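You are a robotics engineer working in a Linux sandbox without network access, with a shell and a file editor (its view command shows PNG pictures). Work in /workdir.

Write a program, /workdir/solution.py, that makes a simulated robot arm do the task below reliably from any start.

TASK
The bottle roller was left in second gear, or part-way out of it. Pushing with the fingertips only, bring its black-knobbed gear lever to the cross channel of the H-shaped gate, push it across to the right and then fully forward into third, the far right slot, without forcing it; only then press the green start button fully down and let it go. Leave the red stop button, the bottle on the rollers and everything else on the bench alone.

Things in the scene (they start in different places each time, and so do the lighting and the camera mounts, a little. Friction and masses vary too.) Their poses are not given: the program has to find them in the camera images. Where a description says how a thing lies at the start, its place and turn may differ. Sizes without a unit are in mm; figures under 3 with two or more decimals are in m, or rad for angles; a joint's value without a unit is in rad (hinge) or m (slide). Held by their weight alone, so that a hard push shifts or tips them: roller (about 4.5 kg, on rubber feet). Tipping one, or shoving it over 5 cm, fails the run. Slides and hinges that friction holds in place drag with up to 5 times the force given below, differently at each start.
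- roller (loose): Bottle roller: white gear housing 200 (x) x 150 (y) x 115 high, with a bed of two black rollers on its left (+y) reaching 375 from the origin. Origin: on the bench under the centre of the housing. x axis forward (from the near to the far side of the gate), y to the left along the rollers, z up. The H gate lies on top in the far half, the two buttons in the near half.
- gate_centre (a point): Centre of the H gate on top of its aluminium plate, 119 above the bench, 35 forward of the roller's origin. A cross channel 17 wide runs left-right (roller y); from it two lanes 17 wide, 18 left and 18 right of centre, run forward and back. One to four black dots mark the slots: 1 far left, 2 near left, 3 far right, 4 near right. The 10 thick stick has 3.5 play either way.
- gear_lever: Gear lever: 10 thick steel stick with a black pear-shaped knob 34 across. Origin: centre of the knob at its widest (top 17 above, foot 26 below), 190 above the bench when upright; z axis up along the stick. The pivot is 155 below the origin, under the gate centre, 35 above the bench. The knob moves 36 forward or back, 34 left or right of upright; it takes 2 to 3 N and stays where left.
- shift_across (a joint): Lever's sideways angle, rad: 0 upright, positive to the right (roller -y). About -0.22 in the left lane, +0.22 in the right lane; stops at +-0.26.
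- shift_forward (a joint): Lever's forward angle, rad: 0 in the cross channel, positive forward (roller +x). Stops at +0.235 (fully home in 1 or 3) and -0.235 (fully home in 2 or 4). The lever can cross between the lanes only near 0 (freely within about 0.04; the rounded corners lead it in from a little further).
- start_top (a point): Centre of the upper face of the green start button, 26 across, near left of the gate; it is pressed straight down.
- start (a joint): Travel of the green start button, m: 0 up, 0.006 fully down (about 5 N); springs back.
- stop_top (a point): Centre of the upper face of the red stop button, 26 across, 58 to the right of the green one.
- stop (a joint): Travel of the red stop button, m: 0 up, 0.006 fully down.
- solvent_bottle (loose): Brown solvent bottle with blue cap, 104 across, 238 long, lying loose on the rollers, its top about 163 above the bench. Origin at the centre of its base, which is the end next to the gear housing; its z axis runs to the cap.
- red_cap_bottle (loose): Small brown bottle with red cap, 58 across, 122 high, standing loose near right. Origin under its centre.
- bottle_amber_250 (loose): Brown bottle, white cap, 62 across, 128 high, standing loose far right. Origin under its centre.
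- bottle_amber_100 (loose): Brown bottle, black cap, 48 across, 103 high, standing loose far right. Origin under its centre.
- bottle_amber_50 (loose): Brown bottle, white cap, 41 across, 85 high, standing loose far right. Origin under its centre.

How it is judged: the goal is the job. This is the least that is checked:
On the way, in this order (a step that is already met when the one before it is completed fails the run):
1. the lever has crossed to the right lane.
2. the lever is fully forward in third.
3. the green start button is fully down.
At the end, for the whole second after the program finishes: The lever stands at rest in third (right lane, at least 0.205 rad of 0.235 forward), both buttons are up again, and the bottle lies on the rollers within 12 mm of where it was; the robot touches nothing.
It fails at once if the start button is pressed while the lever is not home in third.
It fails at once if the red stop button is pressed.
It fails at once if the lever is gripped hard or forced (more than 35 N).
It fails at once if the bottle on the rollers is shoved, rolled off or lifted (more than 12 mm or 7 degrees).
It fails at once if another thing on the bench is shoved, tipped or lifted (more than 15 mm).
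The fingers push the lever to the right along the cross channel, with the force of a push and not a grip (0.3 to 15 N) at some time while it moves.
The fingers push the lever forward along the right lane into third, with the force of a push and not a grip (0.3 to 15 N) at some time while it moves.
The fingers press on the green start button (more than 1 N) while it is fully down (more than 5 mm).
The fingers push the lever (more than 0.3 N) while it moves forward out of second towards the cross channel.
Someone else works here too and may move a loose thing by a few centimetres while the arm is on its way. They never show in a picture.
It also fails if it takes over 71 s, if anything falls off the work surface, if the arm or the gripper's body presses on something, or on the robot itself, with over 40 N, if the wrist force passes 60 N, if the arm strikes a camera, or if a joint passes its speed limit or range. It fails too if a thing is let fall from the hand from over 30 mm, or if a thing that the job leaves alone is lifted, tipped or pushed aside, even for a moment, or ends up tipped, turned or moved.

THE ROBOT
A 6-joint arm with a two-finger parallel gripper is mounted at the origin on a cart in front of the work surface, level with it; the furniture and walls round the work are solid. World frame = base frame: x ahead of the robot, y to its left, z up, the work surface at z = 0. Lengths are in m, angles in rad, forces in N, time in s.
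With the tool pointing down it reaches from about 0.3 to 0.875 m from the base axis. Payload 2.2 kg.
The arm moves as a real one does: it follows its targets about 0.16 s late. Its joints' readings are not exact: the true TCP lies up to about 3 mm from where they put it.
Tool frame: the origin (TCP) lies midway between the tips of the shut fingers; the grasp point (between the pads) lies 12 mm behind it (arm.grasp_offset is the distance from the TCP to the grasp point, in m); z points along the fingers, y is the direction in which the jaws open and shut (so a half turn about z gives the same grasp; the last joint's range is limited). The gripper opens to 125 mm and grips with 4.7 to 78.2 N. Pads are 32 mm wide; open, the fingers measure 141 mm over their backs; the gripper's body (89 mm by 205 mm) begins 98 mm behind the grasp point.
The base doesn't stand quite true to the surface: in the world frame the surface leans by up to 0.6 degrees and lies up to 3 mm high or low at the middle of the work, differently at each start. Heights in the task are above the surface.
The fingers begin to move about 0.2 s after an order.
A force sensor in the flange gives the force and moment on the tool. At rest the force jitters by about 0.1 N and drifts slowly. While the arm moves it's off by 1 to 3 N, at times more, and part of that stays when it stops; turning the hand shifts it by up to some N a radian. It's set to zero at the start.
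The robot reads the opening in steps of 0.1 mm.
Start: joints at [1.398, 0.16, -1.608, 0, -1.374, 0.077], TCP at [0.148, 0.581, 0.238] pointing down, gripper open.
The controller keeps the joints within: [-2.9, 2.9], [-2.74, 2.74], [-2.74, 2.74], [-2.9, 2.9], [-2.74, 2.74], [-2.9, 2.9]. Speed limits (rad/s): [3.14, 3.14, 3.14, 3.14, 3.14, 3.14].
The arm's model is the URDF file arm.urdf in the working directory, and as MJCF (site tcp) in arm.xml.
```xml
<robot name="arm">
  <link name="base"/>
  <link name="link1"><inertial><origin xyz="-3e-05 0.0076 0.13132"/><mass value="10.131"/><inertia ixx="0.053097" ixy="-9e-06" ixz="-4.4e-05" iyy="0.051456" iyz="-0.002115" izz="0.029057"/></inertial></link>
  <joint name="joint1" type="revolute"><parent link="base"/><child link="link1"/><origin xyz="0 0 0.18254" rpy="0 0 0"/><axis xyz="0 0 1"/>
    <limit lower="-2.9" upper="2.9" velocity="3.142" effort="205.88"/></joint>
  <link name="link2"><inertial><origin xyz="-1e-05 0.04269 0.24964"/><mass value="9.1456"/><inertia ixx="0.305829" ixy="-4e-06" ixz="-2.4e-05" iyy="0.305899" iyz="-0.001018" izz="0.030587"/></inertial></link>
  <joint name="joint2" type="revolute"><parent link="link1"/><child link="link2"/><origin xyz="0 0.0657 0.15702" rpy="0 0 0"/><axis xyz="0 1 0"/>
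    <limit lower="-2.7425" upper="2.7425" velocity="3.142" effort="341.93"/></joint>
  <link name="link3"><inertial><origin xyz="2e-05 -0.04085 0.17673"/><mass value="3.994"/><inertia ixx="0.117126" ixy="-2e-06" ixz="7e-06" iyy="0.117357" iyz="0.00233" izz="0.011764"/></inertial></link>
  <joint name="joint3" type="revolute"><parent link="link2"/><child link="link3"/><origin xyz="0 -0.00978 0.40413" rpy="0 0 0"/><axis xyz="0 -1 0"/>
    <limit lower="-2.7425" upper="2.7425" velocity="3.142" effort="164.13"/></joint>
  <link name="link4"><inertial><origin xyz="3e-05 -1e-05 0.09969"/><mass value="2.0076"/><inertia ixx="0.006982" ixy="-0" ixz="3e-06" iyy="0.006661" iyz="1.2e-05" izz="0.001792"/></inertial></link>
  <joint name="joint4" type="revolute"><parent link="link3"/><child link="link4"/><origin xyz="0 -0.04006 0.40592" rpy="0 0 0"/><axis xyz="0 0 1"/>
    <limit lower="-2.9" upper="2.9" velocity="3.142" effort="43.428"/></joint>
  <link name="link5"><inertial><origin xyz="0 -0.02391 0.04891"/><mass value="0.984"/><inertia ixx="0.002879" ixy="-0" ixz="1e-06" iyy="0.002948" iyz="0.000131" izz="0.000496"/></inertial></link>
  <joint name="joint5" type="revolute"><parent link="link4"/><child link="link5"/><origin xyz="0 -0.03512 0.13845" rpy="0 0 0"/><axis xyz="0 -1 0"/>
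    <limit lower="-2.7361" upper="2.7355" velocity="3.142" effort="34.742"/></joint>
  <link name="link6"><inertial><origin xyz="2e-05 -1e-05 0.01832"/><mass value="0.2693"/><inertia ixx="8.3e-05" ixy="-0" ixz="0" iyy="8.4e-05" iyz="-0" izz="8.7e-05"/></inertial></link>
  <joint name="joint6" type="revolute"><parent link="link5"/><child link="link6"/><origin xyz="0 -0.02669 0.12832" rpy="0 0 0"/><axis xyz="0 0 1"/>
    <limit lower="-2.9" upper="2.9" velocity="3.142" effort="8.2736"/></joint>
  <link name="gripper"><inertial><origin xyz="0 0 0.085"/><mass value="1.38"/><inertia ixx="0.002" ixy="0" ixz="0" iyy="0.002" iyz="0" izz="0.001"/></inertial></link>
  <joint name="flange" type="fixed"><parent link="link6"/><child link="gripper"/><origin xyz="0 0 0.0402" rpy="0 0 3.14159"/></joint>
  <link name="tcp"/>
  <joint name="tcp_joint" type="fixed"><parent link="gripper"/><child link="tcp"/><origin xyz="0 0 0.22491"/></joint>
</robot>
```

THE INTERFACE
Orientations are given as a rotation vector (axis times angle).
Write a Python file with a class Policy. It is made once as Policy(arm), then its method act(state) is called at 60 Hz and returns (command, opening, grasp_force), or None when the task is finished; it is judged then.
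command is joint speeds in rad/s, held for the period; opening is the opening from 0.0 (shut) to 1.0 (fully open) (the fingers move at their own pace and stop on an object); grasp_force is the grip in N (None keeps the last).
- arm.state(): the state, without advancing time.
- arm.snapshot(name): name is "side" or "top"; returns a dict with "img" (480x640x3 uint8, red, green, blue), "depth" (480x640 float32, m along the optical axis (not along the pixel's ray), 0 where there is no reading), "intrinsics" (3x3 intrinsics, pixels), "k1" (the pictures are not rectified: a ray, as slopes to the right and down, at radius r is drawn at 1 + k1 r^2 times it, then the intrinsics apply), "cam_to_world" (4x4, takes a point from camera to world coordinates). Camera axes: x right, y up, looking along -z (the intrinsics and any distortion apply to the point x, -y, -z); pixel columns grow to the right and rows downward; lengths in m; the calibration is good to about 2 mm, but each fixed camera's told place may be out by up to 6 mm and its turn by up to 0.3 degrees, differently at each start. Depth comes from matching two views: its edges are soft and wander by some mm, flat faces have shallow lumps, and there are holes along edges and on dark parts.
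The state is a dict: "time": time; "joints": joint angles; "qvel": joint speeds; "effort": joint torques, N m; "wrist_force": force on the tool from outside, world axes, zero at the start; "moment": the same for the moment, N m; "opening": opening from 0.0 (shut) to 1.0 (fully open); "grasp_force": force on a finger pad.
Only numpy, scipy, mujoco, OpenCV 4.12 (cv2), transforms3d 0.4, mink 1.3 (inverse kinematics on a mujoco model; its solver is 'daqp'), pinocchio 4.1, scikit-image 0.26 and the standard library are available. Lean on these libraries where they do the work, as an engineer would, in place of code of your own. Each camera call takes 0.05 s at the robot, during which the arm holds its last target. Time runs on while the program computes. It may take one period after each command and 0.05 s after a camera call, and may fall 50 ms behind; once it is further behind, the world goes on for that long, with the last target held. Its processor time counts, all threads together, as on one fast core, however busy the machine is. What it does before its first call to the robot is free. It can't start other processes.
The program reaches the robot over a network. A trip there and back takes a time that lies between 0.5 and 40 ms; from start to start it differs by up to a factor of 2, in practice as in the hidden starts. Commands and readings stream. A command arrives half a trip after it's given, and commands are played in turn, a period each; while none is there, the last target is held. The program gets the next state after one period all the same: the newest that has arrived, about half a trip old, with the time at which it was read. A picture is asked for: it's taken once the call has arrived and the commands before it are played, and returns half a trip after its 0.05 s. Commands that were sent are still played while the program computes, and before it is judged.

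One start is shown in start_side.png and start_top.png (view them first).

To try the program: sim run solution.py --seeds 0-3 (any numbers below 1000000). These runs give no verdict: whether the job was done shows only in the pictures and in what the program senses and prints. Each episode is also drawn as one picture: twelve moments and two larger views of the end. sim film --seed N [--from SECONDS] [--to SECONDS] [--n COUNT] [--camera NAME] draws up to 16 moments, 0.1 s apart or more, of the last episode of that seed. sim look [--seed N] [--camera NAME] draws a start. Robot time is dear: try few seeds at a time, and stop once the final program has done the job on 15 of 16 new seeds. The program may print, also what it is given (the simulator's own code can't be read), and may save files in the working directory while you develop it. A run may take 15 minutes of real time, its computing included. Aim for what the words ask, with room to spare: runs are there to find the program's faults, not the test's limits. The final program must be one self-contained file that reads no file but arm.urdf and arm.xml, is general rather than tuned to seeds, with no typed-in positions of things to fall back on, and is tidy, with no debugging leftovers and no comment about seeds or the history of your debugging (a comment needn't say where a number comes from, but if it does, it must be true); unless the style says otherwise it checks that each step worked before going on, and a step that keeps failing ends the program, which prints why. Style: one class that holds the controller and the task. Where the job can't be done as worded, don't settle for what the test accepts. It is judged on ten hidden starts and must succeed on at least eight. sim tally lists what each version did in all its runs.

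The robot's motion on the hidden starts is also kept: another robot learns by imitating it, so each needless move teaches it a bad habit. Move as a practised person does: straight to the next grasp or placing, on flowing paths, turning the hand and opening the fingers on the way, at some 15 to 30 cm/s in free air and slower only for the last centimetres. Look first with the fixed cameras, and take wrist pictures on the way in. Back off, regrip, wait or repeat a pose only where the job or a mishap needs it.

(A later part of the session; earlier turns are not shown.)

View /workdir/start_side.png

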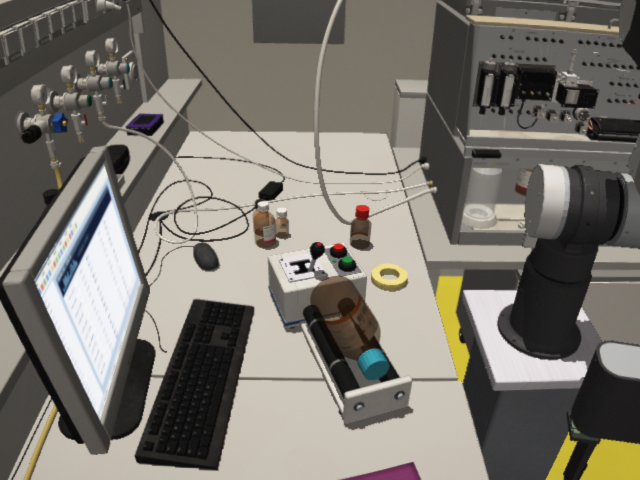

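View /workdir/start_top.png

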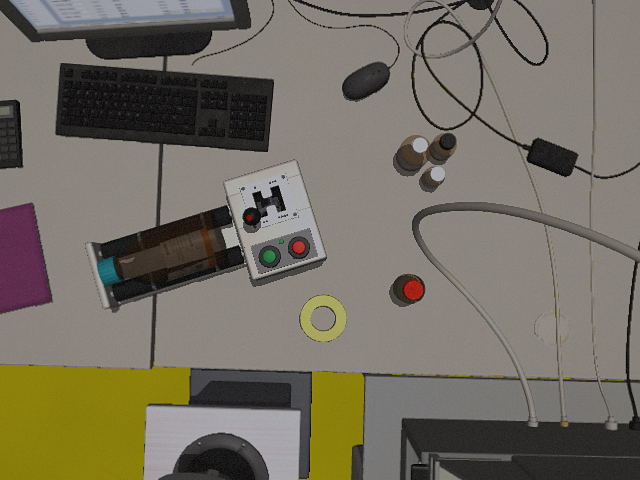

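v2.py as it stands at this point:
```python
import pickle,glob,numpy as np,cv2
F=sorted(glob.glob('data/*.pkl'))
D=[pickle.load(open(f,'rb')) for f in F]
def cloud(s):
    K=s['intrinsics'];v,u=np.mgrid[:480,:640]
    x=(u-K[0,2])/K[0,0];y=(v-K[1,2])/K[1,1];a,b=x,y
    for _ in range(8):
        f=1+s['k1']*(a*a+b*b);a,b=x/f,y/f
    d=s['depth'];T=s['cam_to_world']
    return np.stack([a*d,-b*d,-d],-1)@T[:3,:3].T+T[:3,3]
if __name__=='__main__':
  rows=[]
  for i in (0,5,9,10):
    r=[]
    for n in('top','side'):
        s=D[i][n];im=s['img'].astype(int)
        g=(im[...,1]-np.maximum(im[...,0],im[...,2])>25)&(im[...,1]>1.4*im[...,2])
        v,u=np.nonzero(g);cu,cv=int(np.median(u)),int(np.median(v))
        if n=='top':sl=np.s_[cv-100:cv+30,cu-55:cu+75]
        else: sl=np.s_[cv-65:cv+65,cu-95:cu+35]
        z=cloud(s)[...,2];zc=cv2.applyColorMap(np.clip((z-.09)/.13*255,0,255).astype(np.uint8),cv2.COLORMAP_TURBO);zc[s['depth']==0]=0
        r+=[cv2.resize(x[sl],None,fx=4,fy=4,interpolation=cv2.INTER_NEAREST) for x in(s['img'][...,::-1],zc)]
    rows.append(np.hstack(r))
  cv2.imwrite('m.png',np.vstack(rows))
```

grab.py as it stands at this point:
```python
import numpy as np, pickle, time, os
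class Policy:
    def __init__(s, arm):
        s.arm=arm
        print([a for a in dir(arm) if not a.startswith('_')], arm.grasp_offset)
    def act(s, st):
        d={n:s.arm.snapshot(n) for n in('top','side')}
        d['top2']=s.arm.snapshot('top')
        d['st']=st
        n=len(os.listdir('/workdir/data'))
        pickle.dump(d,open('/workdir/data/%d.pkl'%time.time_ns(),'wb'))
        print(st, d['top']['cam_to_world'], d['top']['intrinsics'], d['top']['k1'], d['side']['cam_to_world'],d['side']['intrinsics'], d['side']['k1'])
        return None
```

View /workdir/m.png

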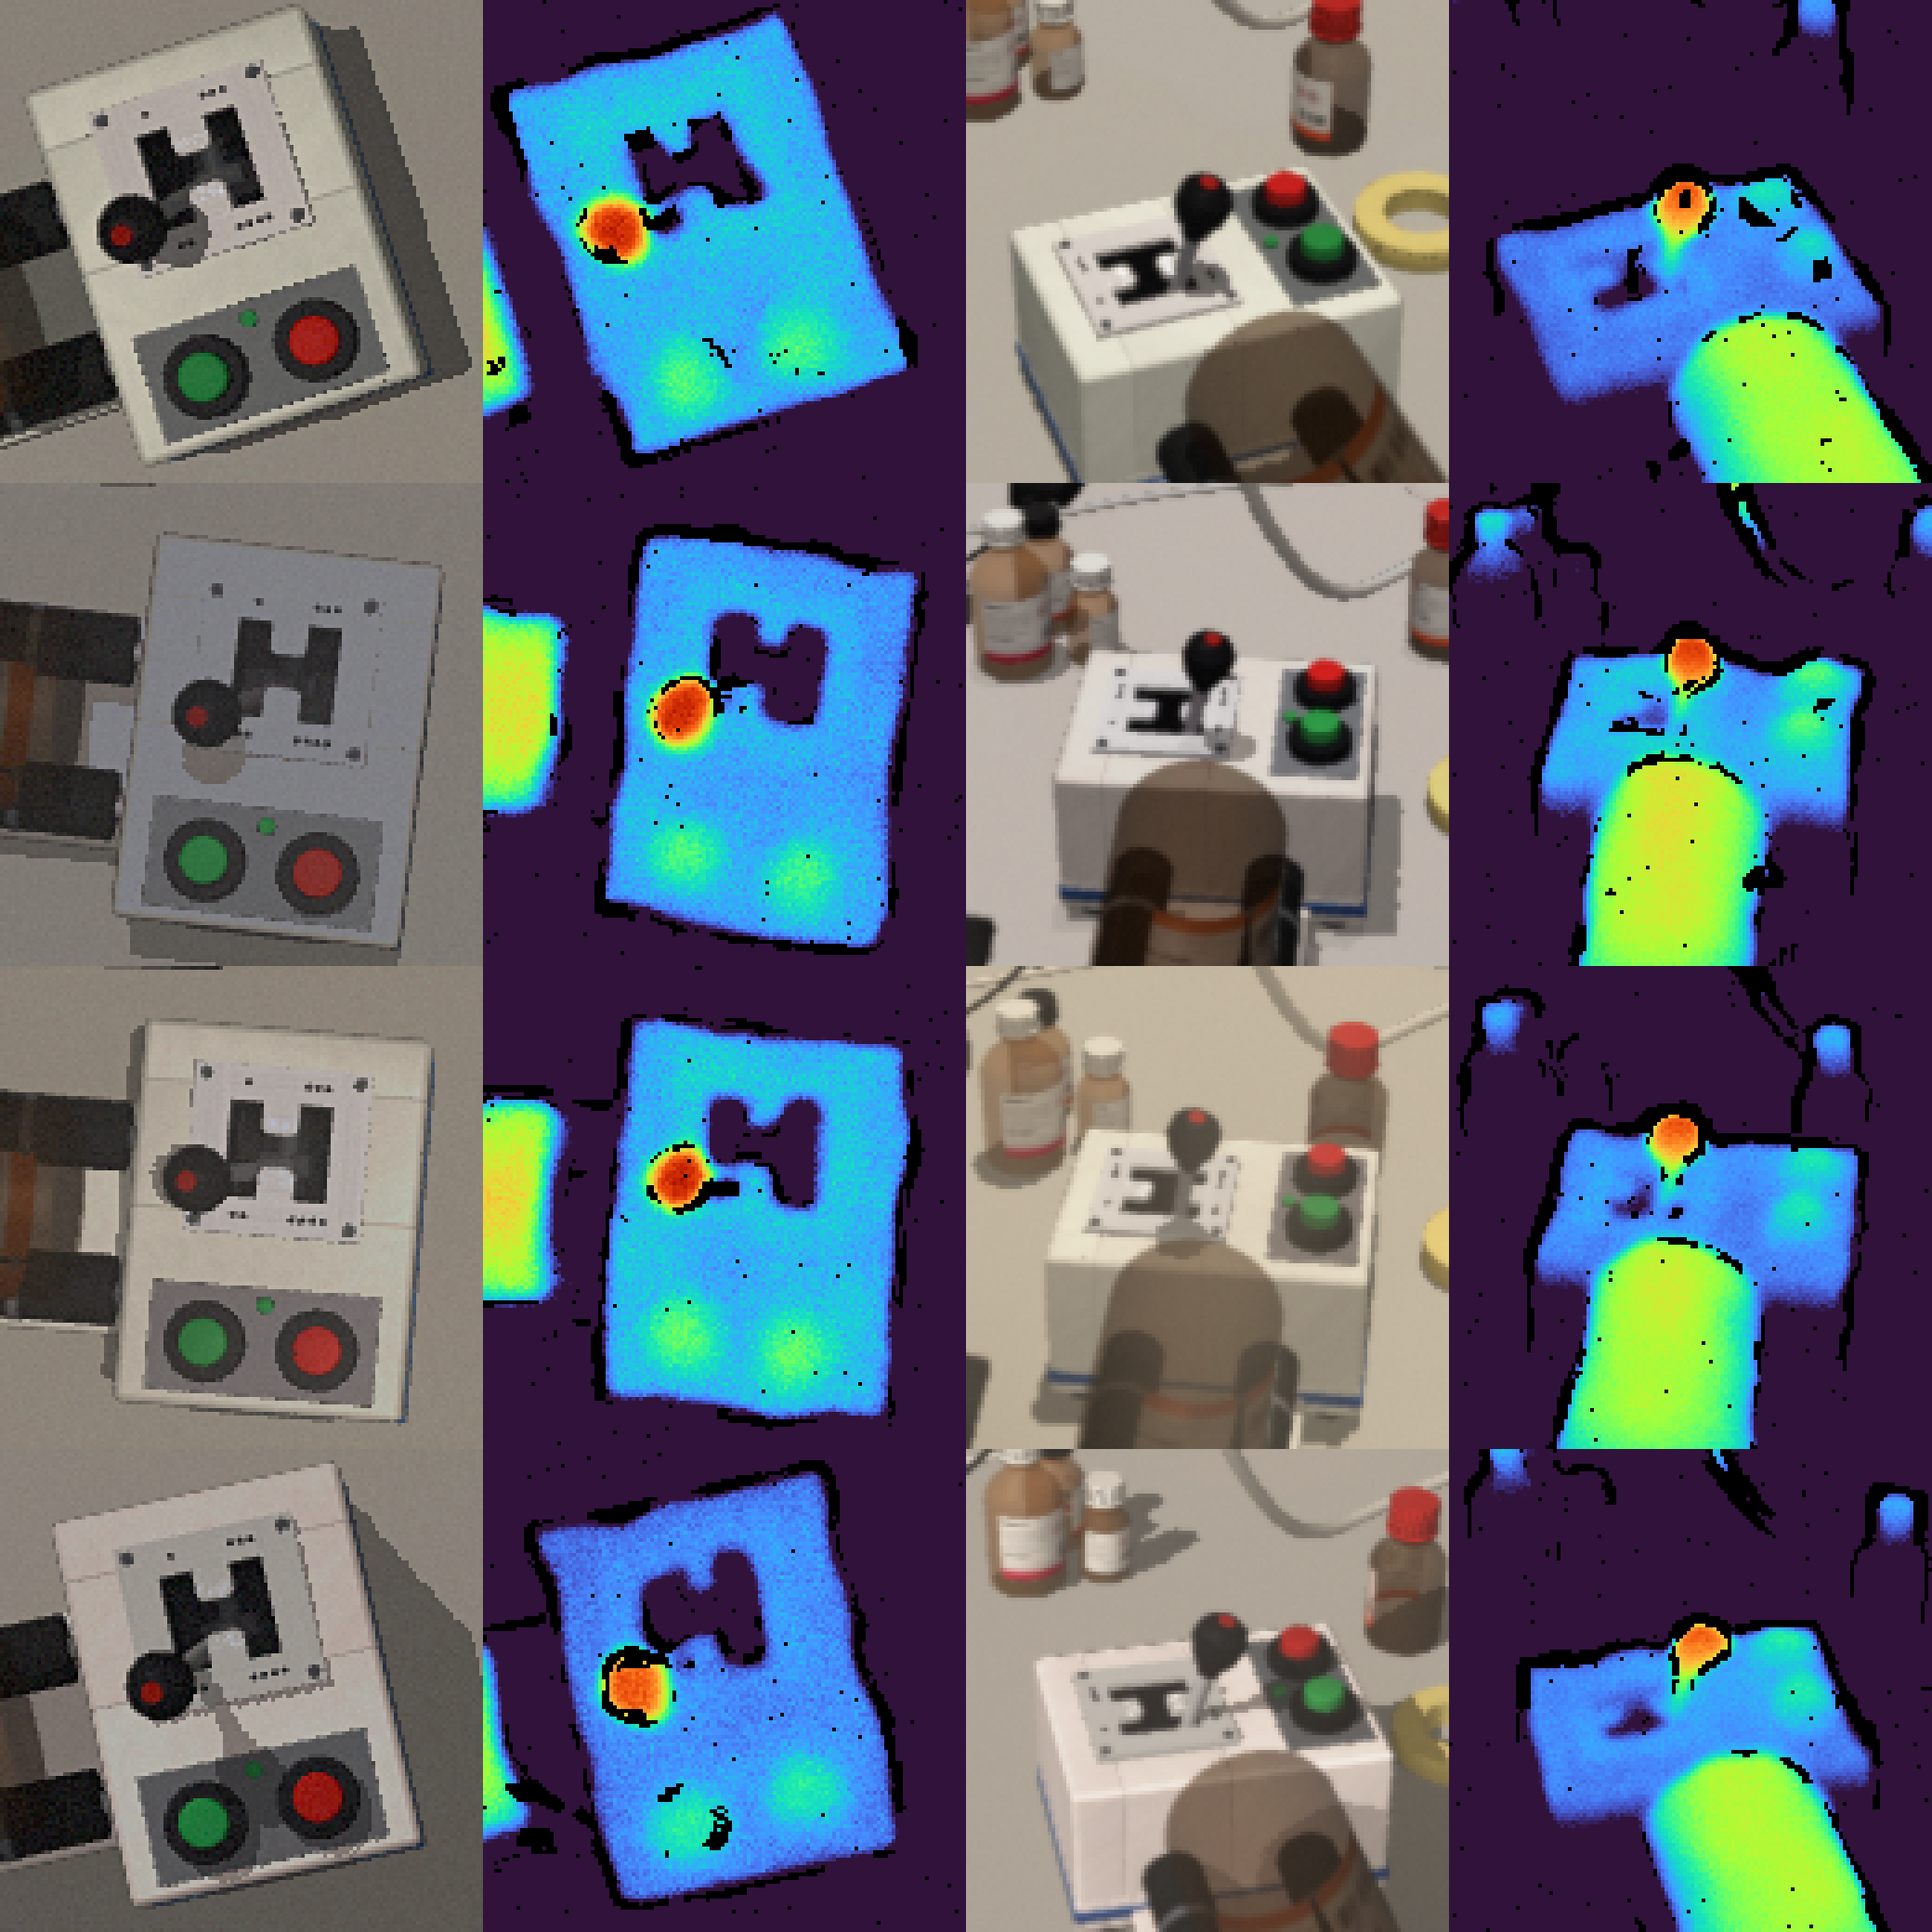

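```bash
cd /workdir; cat > v3.py <<'E'
from v2 import *
from scipy import ndimage as ni
np.set_printoptions(precision=1,suppress=True,linewidth=160)
def ray(s,u,v):
    K=s['intrinsics'];x=(u-K[0,2])/K[0,0];y=(v-K[1,2])/K[1,1];a,b=x,y
    for _ in range(8):
        f=1+s['k1']*(a*a+b*b);a,b=x/f,y/f
    return s['cam_to_world'][:3,:3]@np.array([a,-b,-1])
def hit(s,uv,z):
    r=ray(s,*uv);o=s['cam_to_world'][:3,3];return o+r*(z-o[2])/r[2]
def proj(s,P):
    T=s['cam_to_world'];c=(P-T[:3,3])@T[:3,:3];a=c[...,0]/-c[...,2];b=c[...,1]/c[...,2];f=1+s['k1']*(a*a+b*b);K=s['intrinsics']
    return np.stack([K[0,0]*a*f+K[0,2],K[1,1]*b*f+K[1,2]],-1)
def blobs(s,c):
    im=s['img'].astype(np.float32);o=[i for i in range(3) if i!=c]
    e=im[...,c]-np.maximum(im[...,o[0]],im[...,o[1]])
    m=(e>20)&(e>.22*im[...,c]) if c==1 else (e>25)&(e>.4*im[...,c])
    L,n=ni.label(m);P=cloud(s);out=[]
    for i,sl in enumerate(ni.find_objects(L)):
        k=L==i+1
        if k.sum()<3 or k.sum()>400: continue
        kk=k&(s['depth']>0)
        if not kk.any(): continue
        v,u=ni.center_of_mass(e*ni.binary_dilation(k)*(e>0))
        out.append((k.sum(),np.array([u,v]),np.median(P[kk],0)))
    return out
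def plane(s,c,h,rmin,rmax):
    P=cloud(s)[s['depth']>0];r=np.linalg.norm(P[:,:2]-c[:2],axis=1);P=P[(r<rmax)&(r>rmin)&(abs(P[:,2]-h)<.015)]
    A=np.c_[np.ones(len(P)),P[:,:2]-c[:2]];k=np.ones(len(P),bool)
    for t in(.008,.004,.003,.003):
        w=np.linalg.lstsq(A[k],P[k,2],rcond=None)[0];k=abs(A@w-P[:,2])<t
    return w
if __name__=='__main__':
  R=[];R2=[]
  for d in D:
    o=[]
    for n,RR in(('top',R),('side',R2)):
        s=d[n]
        g=max([b for b in blobs(s,1) if .11<b[2][2]<.16 and b[2][0]<.65],key=lambda b:b[0])
        r=min([b for b in blobs(s,0) if b[0]>40],key=lambda b:abs(np.linalg.norm(b[2]-g[2])-.058))
        w=plane(s,g[2],0,.1,.3);w2=plane(s,g[2]+[.08,-.02,0],.115,0,.1)
        z0=w[0]
        zb=z0+(.138 if n=='top' else .135)
        G=hit(s,g[1],zb);Rr=hit(s,r[1],zb);y=(G-Rr);L=np.linalg.norm(y);y/=L;x=np.cross(y,[0,0,1]);m=(G+Rr)/2
        print(n,'plane',w*1e3,'top',w2[0]*1e3-z0*1e3,'g',g[0],(g[2][2]-z0)*1e3,'G',G*1e3,'L %.1f yaw %.2f'%(L*1e3,np.degrees(np.arctan2(x[1],x[0]))))
        a,b=np.mgrid[.18:-.06:-.0005,.1:-.1:-.0005]
        P=m+a[...,None]*x+b[...,None]*y;P[...,2]=z0+.119
        uv=proj(s,P).astype(np.float32);RR.append(cv2.remap(s['img'],uv[...,0],uv[...,1],cv2.INTER_CUBIC))
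  cv2.imwrite('m.png',cv2.resize(np.hstack([np.mean(R,0),np.mean(R2,0)])[...,::-1]*1.2,None,fx=2,fy=2))
  cv2.imwrite('m2.png',np.vstack([np.hstack(R2[i:i+4]) for i in(0,4,8)])[...,::-1])
E
python3 v3.py
```

View /workdir/m.png

View /workdir/m2.png

```text
top plane [ 5.7 -2.4  5.6] top 116.28861949172155 g 150 133.96801696616893 G [430.8 -18.9 143.7] L 57.9 yaw 18.53
side plane [-5.  -1.9  7.3] top 118.06373830241343 g 105 129.4408379018039 G [424.9 -18.3 130. ] L 56.8 yaw 18.94
top plane [-0.6 -9.9  1. ] top 114.9292860897791 g 146 134.06655026330503 G [ 432.9 -107.7  137.4] L 57.7 yaw 28.78
side plane [ 2.7 -9.1 -4.8] top 115.64464634554422 g 86 130.1868140649945 G [ 435.9 -111.8  137.7] L 57.0 yaw 28.99
top plane [ 0.3  7.1 -3.7] top 116.54169813375671 g 144 133.76514512969254 G [476.  -44.1 138.3] L 57.8 yaw -0.10
side plane [ 3.3 12.7 -1.2] top 117.01372906285211 g 100 135.8045619665934 G [476.1 -36.1 138.3] L 57.4 yaw -0.23
top plane [-3.  -8.5  0.3] top 115.4346297091822 g 151 135.4373040912388 G [460.8 -21.  135. ] L 57.9 yaw 14.45
side plane [-2.  -5.8  0.5] top 117.56822758598038 g 93 134.50705571226857 G [466.8 -25.2 133. ] L 57.3 yaw 14.95
top plane [-0.2  2.9  8.7] top 116.64853116627587 g 141 134.55664641588336 G [ 487.4 -100.5  137.8] L 58.1 yaw -5.48
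side plane [-7.9  8.6 11.1] top 117.14040765994677 g 94 133.50303493360914 G [490.1 -95.8 127.1] L 56.4 yaw -5.34
top plane [ 3.8 -5.   1.1] top 115.33272291800046 g 137 135.30290201796944 G [ 469.9 -118.   141.8] L 58.1 yaw -5.42
side plane [ 4.6 -3.4 -0.3] top 116.26821701920072 g 87 135.26820215310076 G [ 469.5 -108.1  139.6] L 56.9 yaw -5.82
top plane [-7.4  2.   6.5] top 116.03319541733188 g 141 131.86507140348013 G [440.3 -78.5 130.6] L 58.0 yaw 10.77
side plane [-0.2 -0.7  6.9] top 118.16092797518803 g 92 130.01242240172112 G [440.8 -79.3 134.8] L 57.0 yaw 11.22
top plane [ 1.7 -5.  -0.1] top 115.481192386425 g 146 131.23545013598815 G [438.   -5.4 139.7] L 57.9 yaw -5.89
side plane [ 7.  -5.9 -5.5] top 116.04423542474032 g 99 136.73417976096192 G [436.8  -6.3 142. ] L 57.7 yaw -6.11
top plane [ 7.1 10.5  7.5] top 116.21099072492719 g 149 134.68378942993343 G [ 443.  -104.6  145.1] L 57.6 yaw 5.51
side plane [0.2 2.2 8.2] top 118.62901592340236 g 92 134.21737675139855 G [ 442.6 -104.8  135.2] L 57.0 yaw 5.61
top plane [ 7.5 -7.9  6.6] top 115.01416588155185 g 136 134.25612837064918 G [471.2 -69.9 145.5] L 57.8 yaw -6.25
side plane [-2.9 -2.7  6. ] top 117.22198189424265 g 71 134.24422791286617 G [470.9 -68.3 132.1] L 57.0 yaw -6.01
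top plane [-4.3  2.  -3.1] top 117.76670534195696 g 149 138.58832264673532 G [437.9 -77.5 133.7] L 57.9 yaw 13.25
side plane [-2.5  7.3 -4.2] top 119.00919905496598 g 92 134.60246694581616 G [455.4 -76.3 132.5] L 58.0 yaw 13.40
top plane [ 1.4 -3.3 -2.3] top 115.09407812404463 g 146 138.746571221375 G [484.8  12.4 139.4] L 57.7 yaw 3.55
side plane [-9.  12.  -3.9] top 113.83820257139966 g 108 132.02417584426456 G [480.8  15.9 126. ] L 57.6 yaw 3.79
[ WARN:0@3.513] global loadsave.cpp:1063 imwrite_ Unsupported depth image for selected encoder is fallbacked to CV_8U.
```

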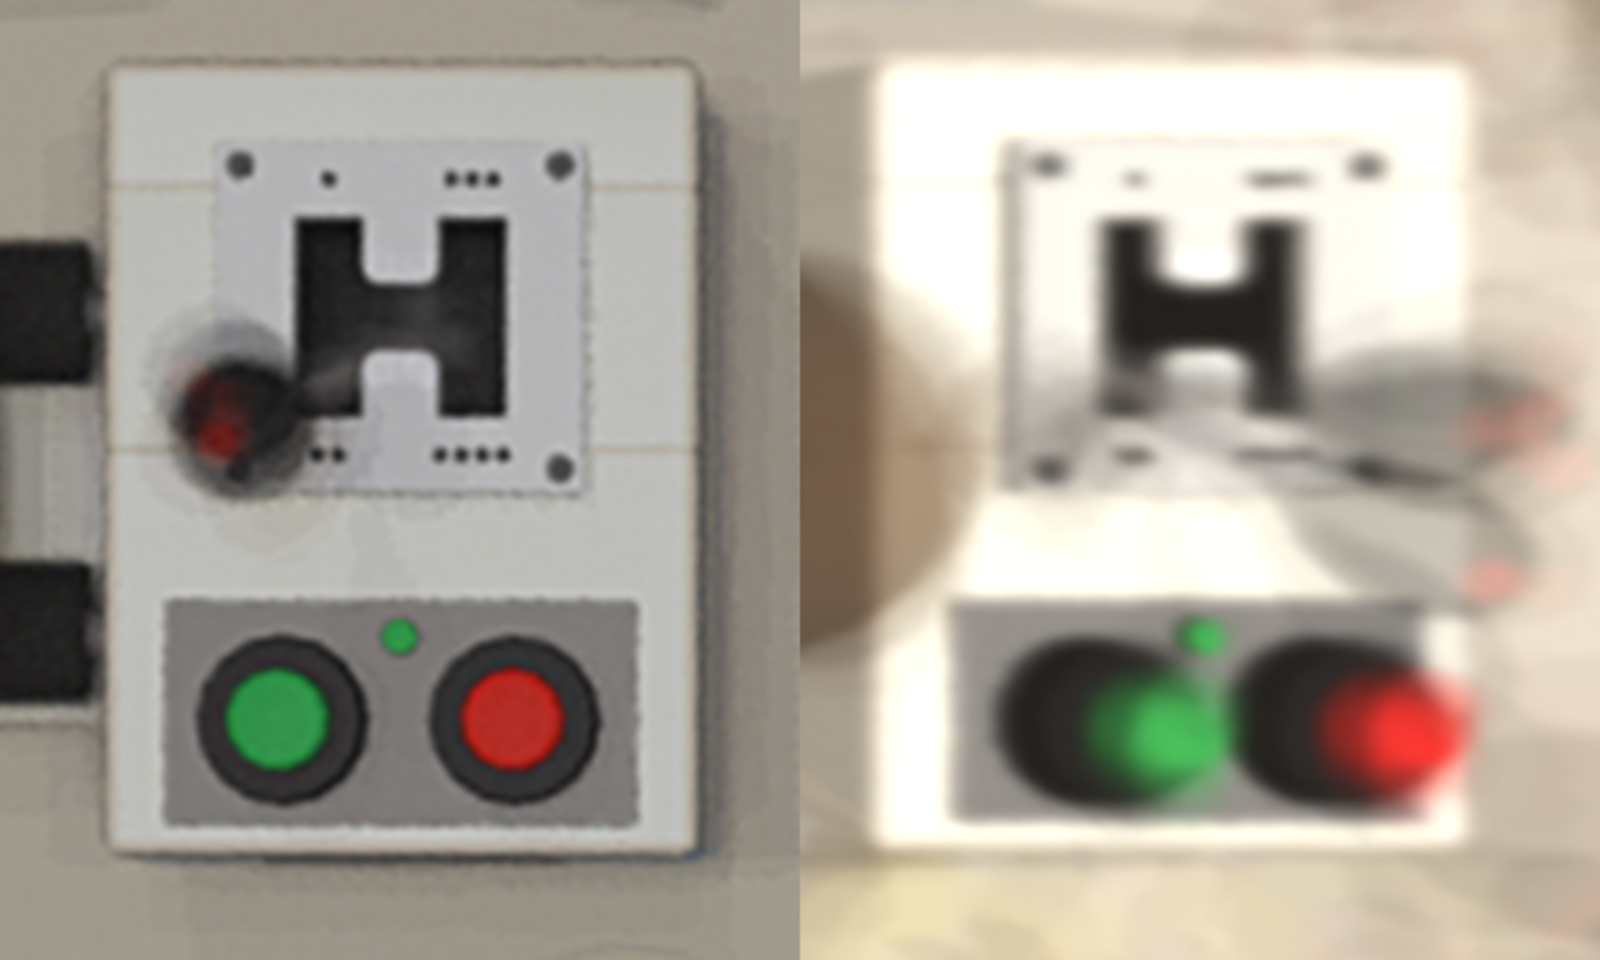

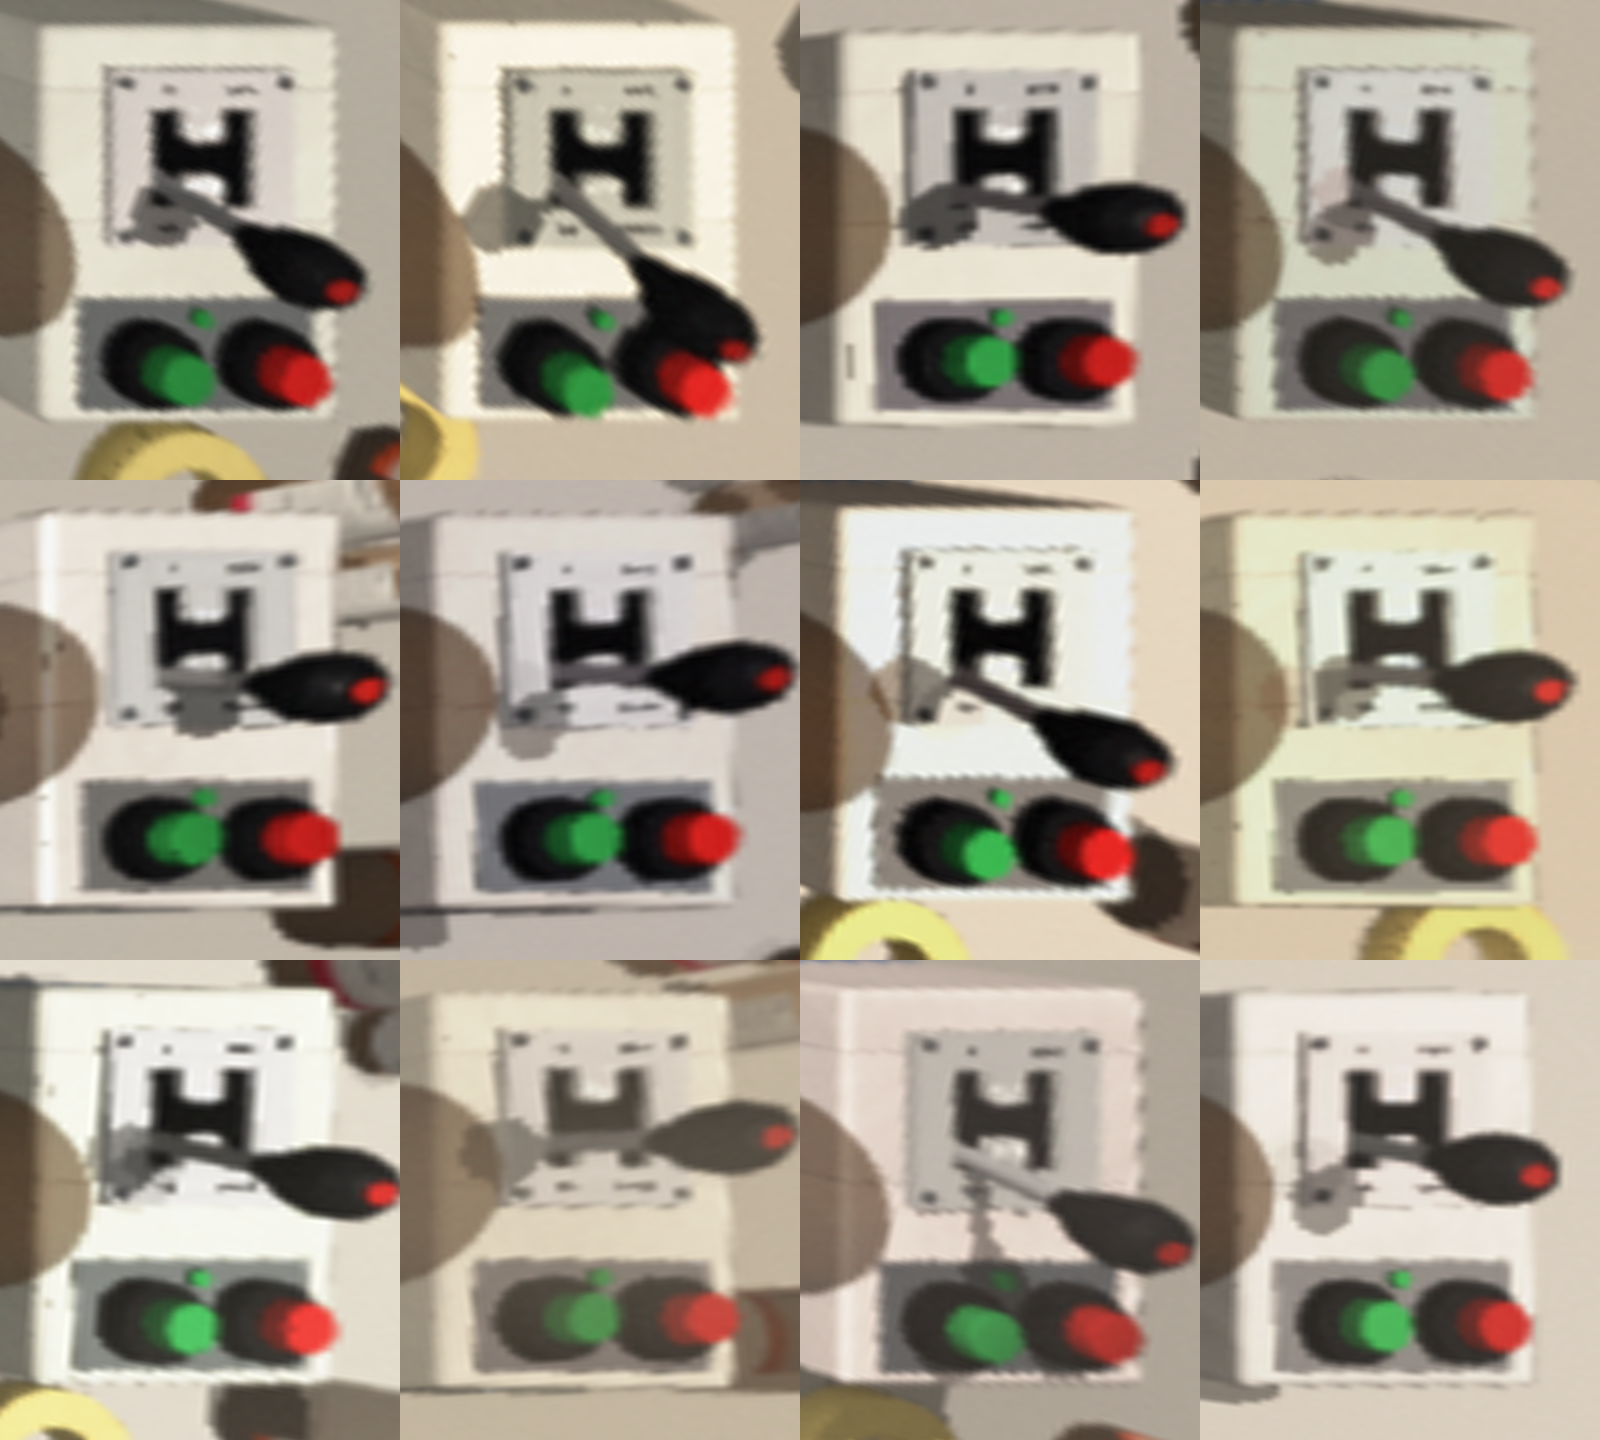

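```bash
cd /workdir; mkdir -p log; cat > mk.py <<'E'
src=open('v2.py').read().split("def cloud")[1].split("if __name__")[0]
s3=open('v3.py').read().split("def ray")[1].split("if __name__")[0]
open('probe.py','w').write("import numpy as np,pickle,time,mujoco,cv2\nfrom scipy import ndimage as ni\nfrom scipy.spatial.transform import Rotation as Ro\ndef cloud"+src+"def ray"+s3+'''
class Policy:
    def __init__(s,arm):
        s.arm=arm;s.m=mujoco.MjModel.from_xml_path('arm.xml');s.d=mujoco.MjData(s.m);s.g=s.run();s.log=[];s.pics=[];s.op=1.
    def fk(s,q):
        s.d.qpos[:]=q;mujoco.mj_kinematics(s.m,s.d);mujoco.mj_comPos(s.m,s.d);return s.d.site_xpos[0].copy(),s.d.site_xmat[0].reshape(3,3).copy()
    def act(s,st):
        s.st=st;s.tcp=s.fk(st['joints'])[0]
        r=next(s.g,None)
        s.log.append(np.r_[st['time'],s.tcp,s.p,st['wrist_force'],st['opening'],st['moment']])
        if r is None: pickle.dump((np.array(s.log),s.pics,s.info),open('/workdir/log/%d.pkl'%time.time_ns(),'wb'))
        return r
    def step(s,p,R):
        q=s.q.copy()
        for _ in range(2):
            a,B=s.fk(q);J=np.zeros((6,6));mujoco.mj_jacSite(s.m,s.d,J[:3],J[3:],0)
            q+=np.linalg.solve(J,np.r_[p-a,Ro.from_matrix(R@B.T).as_rotvec()])
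        v=(q-s.q)*60;s.q=q;s.p=p;s.R=R;return v,0.,20.
    def go(s,p,R,T):
        p0,R0=s.p,s.R;w=Ro.from_matrix(R@R0.T).as_rotvec();n=int(T*60)
        for i in range(1,n+1):
            u=i/n;u=u**3*(10-15*u+6*u*u);yield s.step(p0+(p-p0)*u,Ro.from_rotvec(w*u).as_matrix()@R0)
    def wait(s,n):
        for _ in range(n): yield s.step(s.p,s.R)
    def snap(s):
        s.pics.append((s.st,s.arm.snapshot('top'),s.arm.snapshot('side')))
    def run(s):
        s.q=s.st['joints'].copy();s.p,s.R=s.fk(s.q);s.snap()
        Gs=[]
        for v,h in zip(s.pics[0][1:],(.138,.135)):
            g=max([b for b in blobs(v,1) if .11<b[2][2]<.16 and b[2][0]<.65],key=lambda b:b[0]);z0=plane(v,g[2],0,.1,.3)[0]
            G=hit(v,g[1],z0+h);G[2]=z0;Gs.append(G)
            if h==.138:
                r=min([b for b in blobs(v,0) if b[0]>40],key=lambda b:abs(np.linalg.norm(b[2]-g[2])-.058))
                y=G-hit(v,r[1],z0+h);y[2]=0;y/=np.linalg.norm(y);x=np.cross(y,[0,0,1])
        G=np.mean(Gs,0);z=np.array([0,0,1.]);C=G+.1*x-.029*y
        R=np.c_[y,x,-z]
        if R[:,1]@s.R[:,1]<0:R=np.c_[-y,-x,-z]
        s.info=(C,x,y)
        P=lambda a,b,c:C+a*x+b*y+c*z
        yield from s.go(P(-.085,.034,.24),R,3);yield from s.wait(20);s.snap()
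        yield from s.go(P(-.085,.034,.174),R,.8);yield from s.wait(20);s.snap()
        f0=s.st['wrist_force']
        while (s.p-C)@x<-.025 and abs((s.st['wrist_force']-f0)@x)<17: yield s.step(s.p+x*.04/60,R)
        yield from s.wait(30);s.snap()
        yield from s.go(s.p-x*.015,R,.5)
        yield from s.go(P(-.1,.029,.165),R,1);yield from s.wait(20);s.snap()
''')
E
python3 mk.py; sim run probe.py --seeds 0-2; ls pics log
```

```text
seed 0: ran (10.27 s, 0.13 s of it while the program computed)
  peaks (forces smoothed over 0.04 s; joint_speed as a share of its limit): {'wrist_N': 8.94, 'joint_speed': 0.42}
seed 1: ran (10.27 s, 0.15 s of it while the program computed)
  peaks (forces smoothed over 0.04 s; joint_speed as a share of its limit): {'wrist_N': 14.57, 'joint_speed': 0.52}
seed 2: ran (10.29 s, 0.14 s of it while the program computed)
  peaks (forces smoothed over 0.04 s; joint_speed as a share of its limit): {'wrist_N': 16.23, 'joint_speed': 0.4}
seed 0 drawn, picture: /workdir/pics/film_15_0.png
seed 1 drawn, picture: /workdir/pics/film_15_1.png
seed 2 drawn, picture: /workdir/pics/film_15_2.png
3 run
log:
1799221804659625992.pkl
1799221804760843924.pkl
1799221804975670908.pkl

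pics:
film_15_0.png
film_15_1.png
film_15_2.png
```

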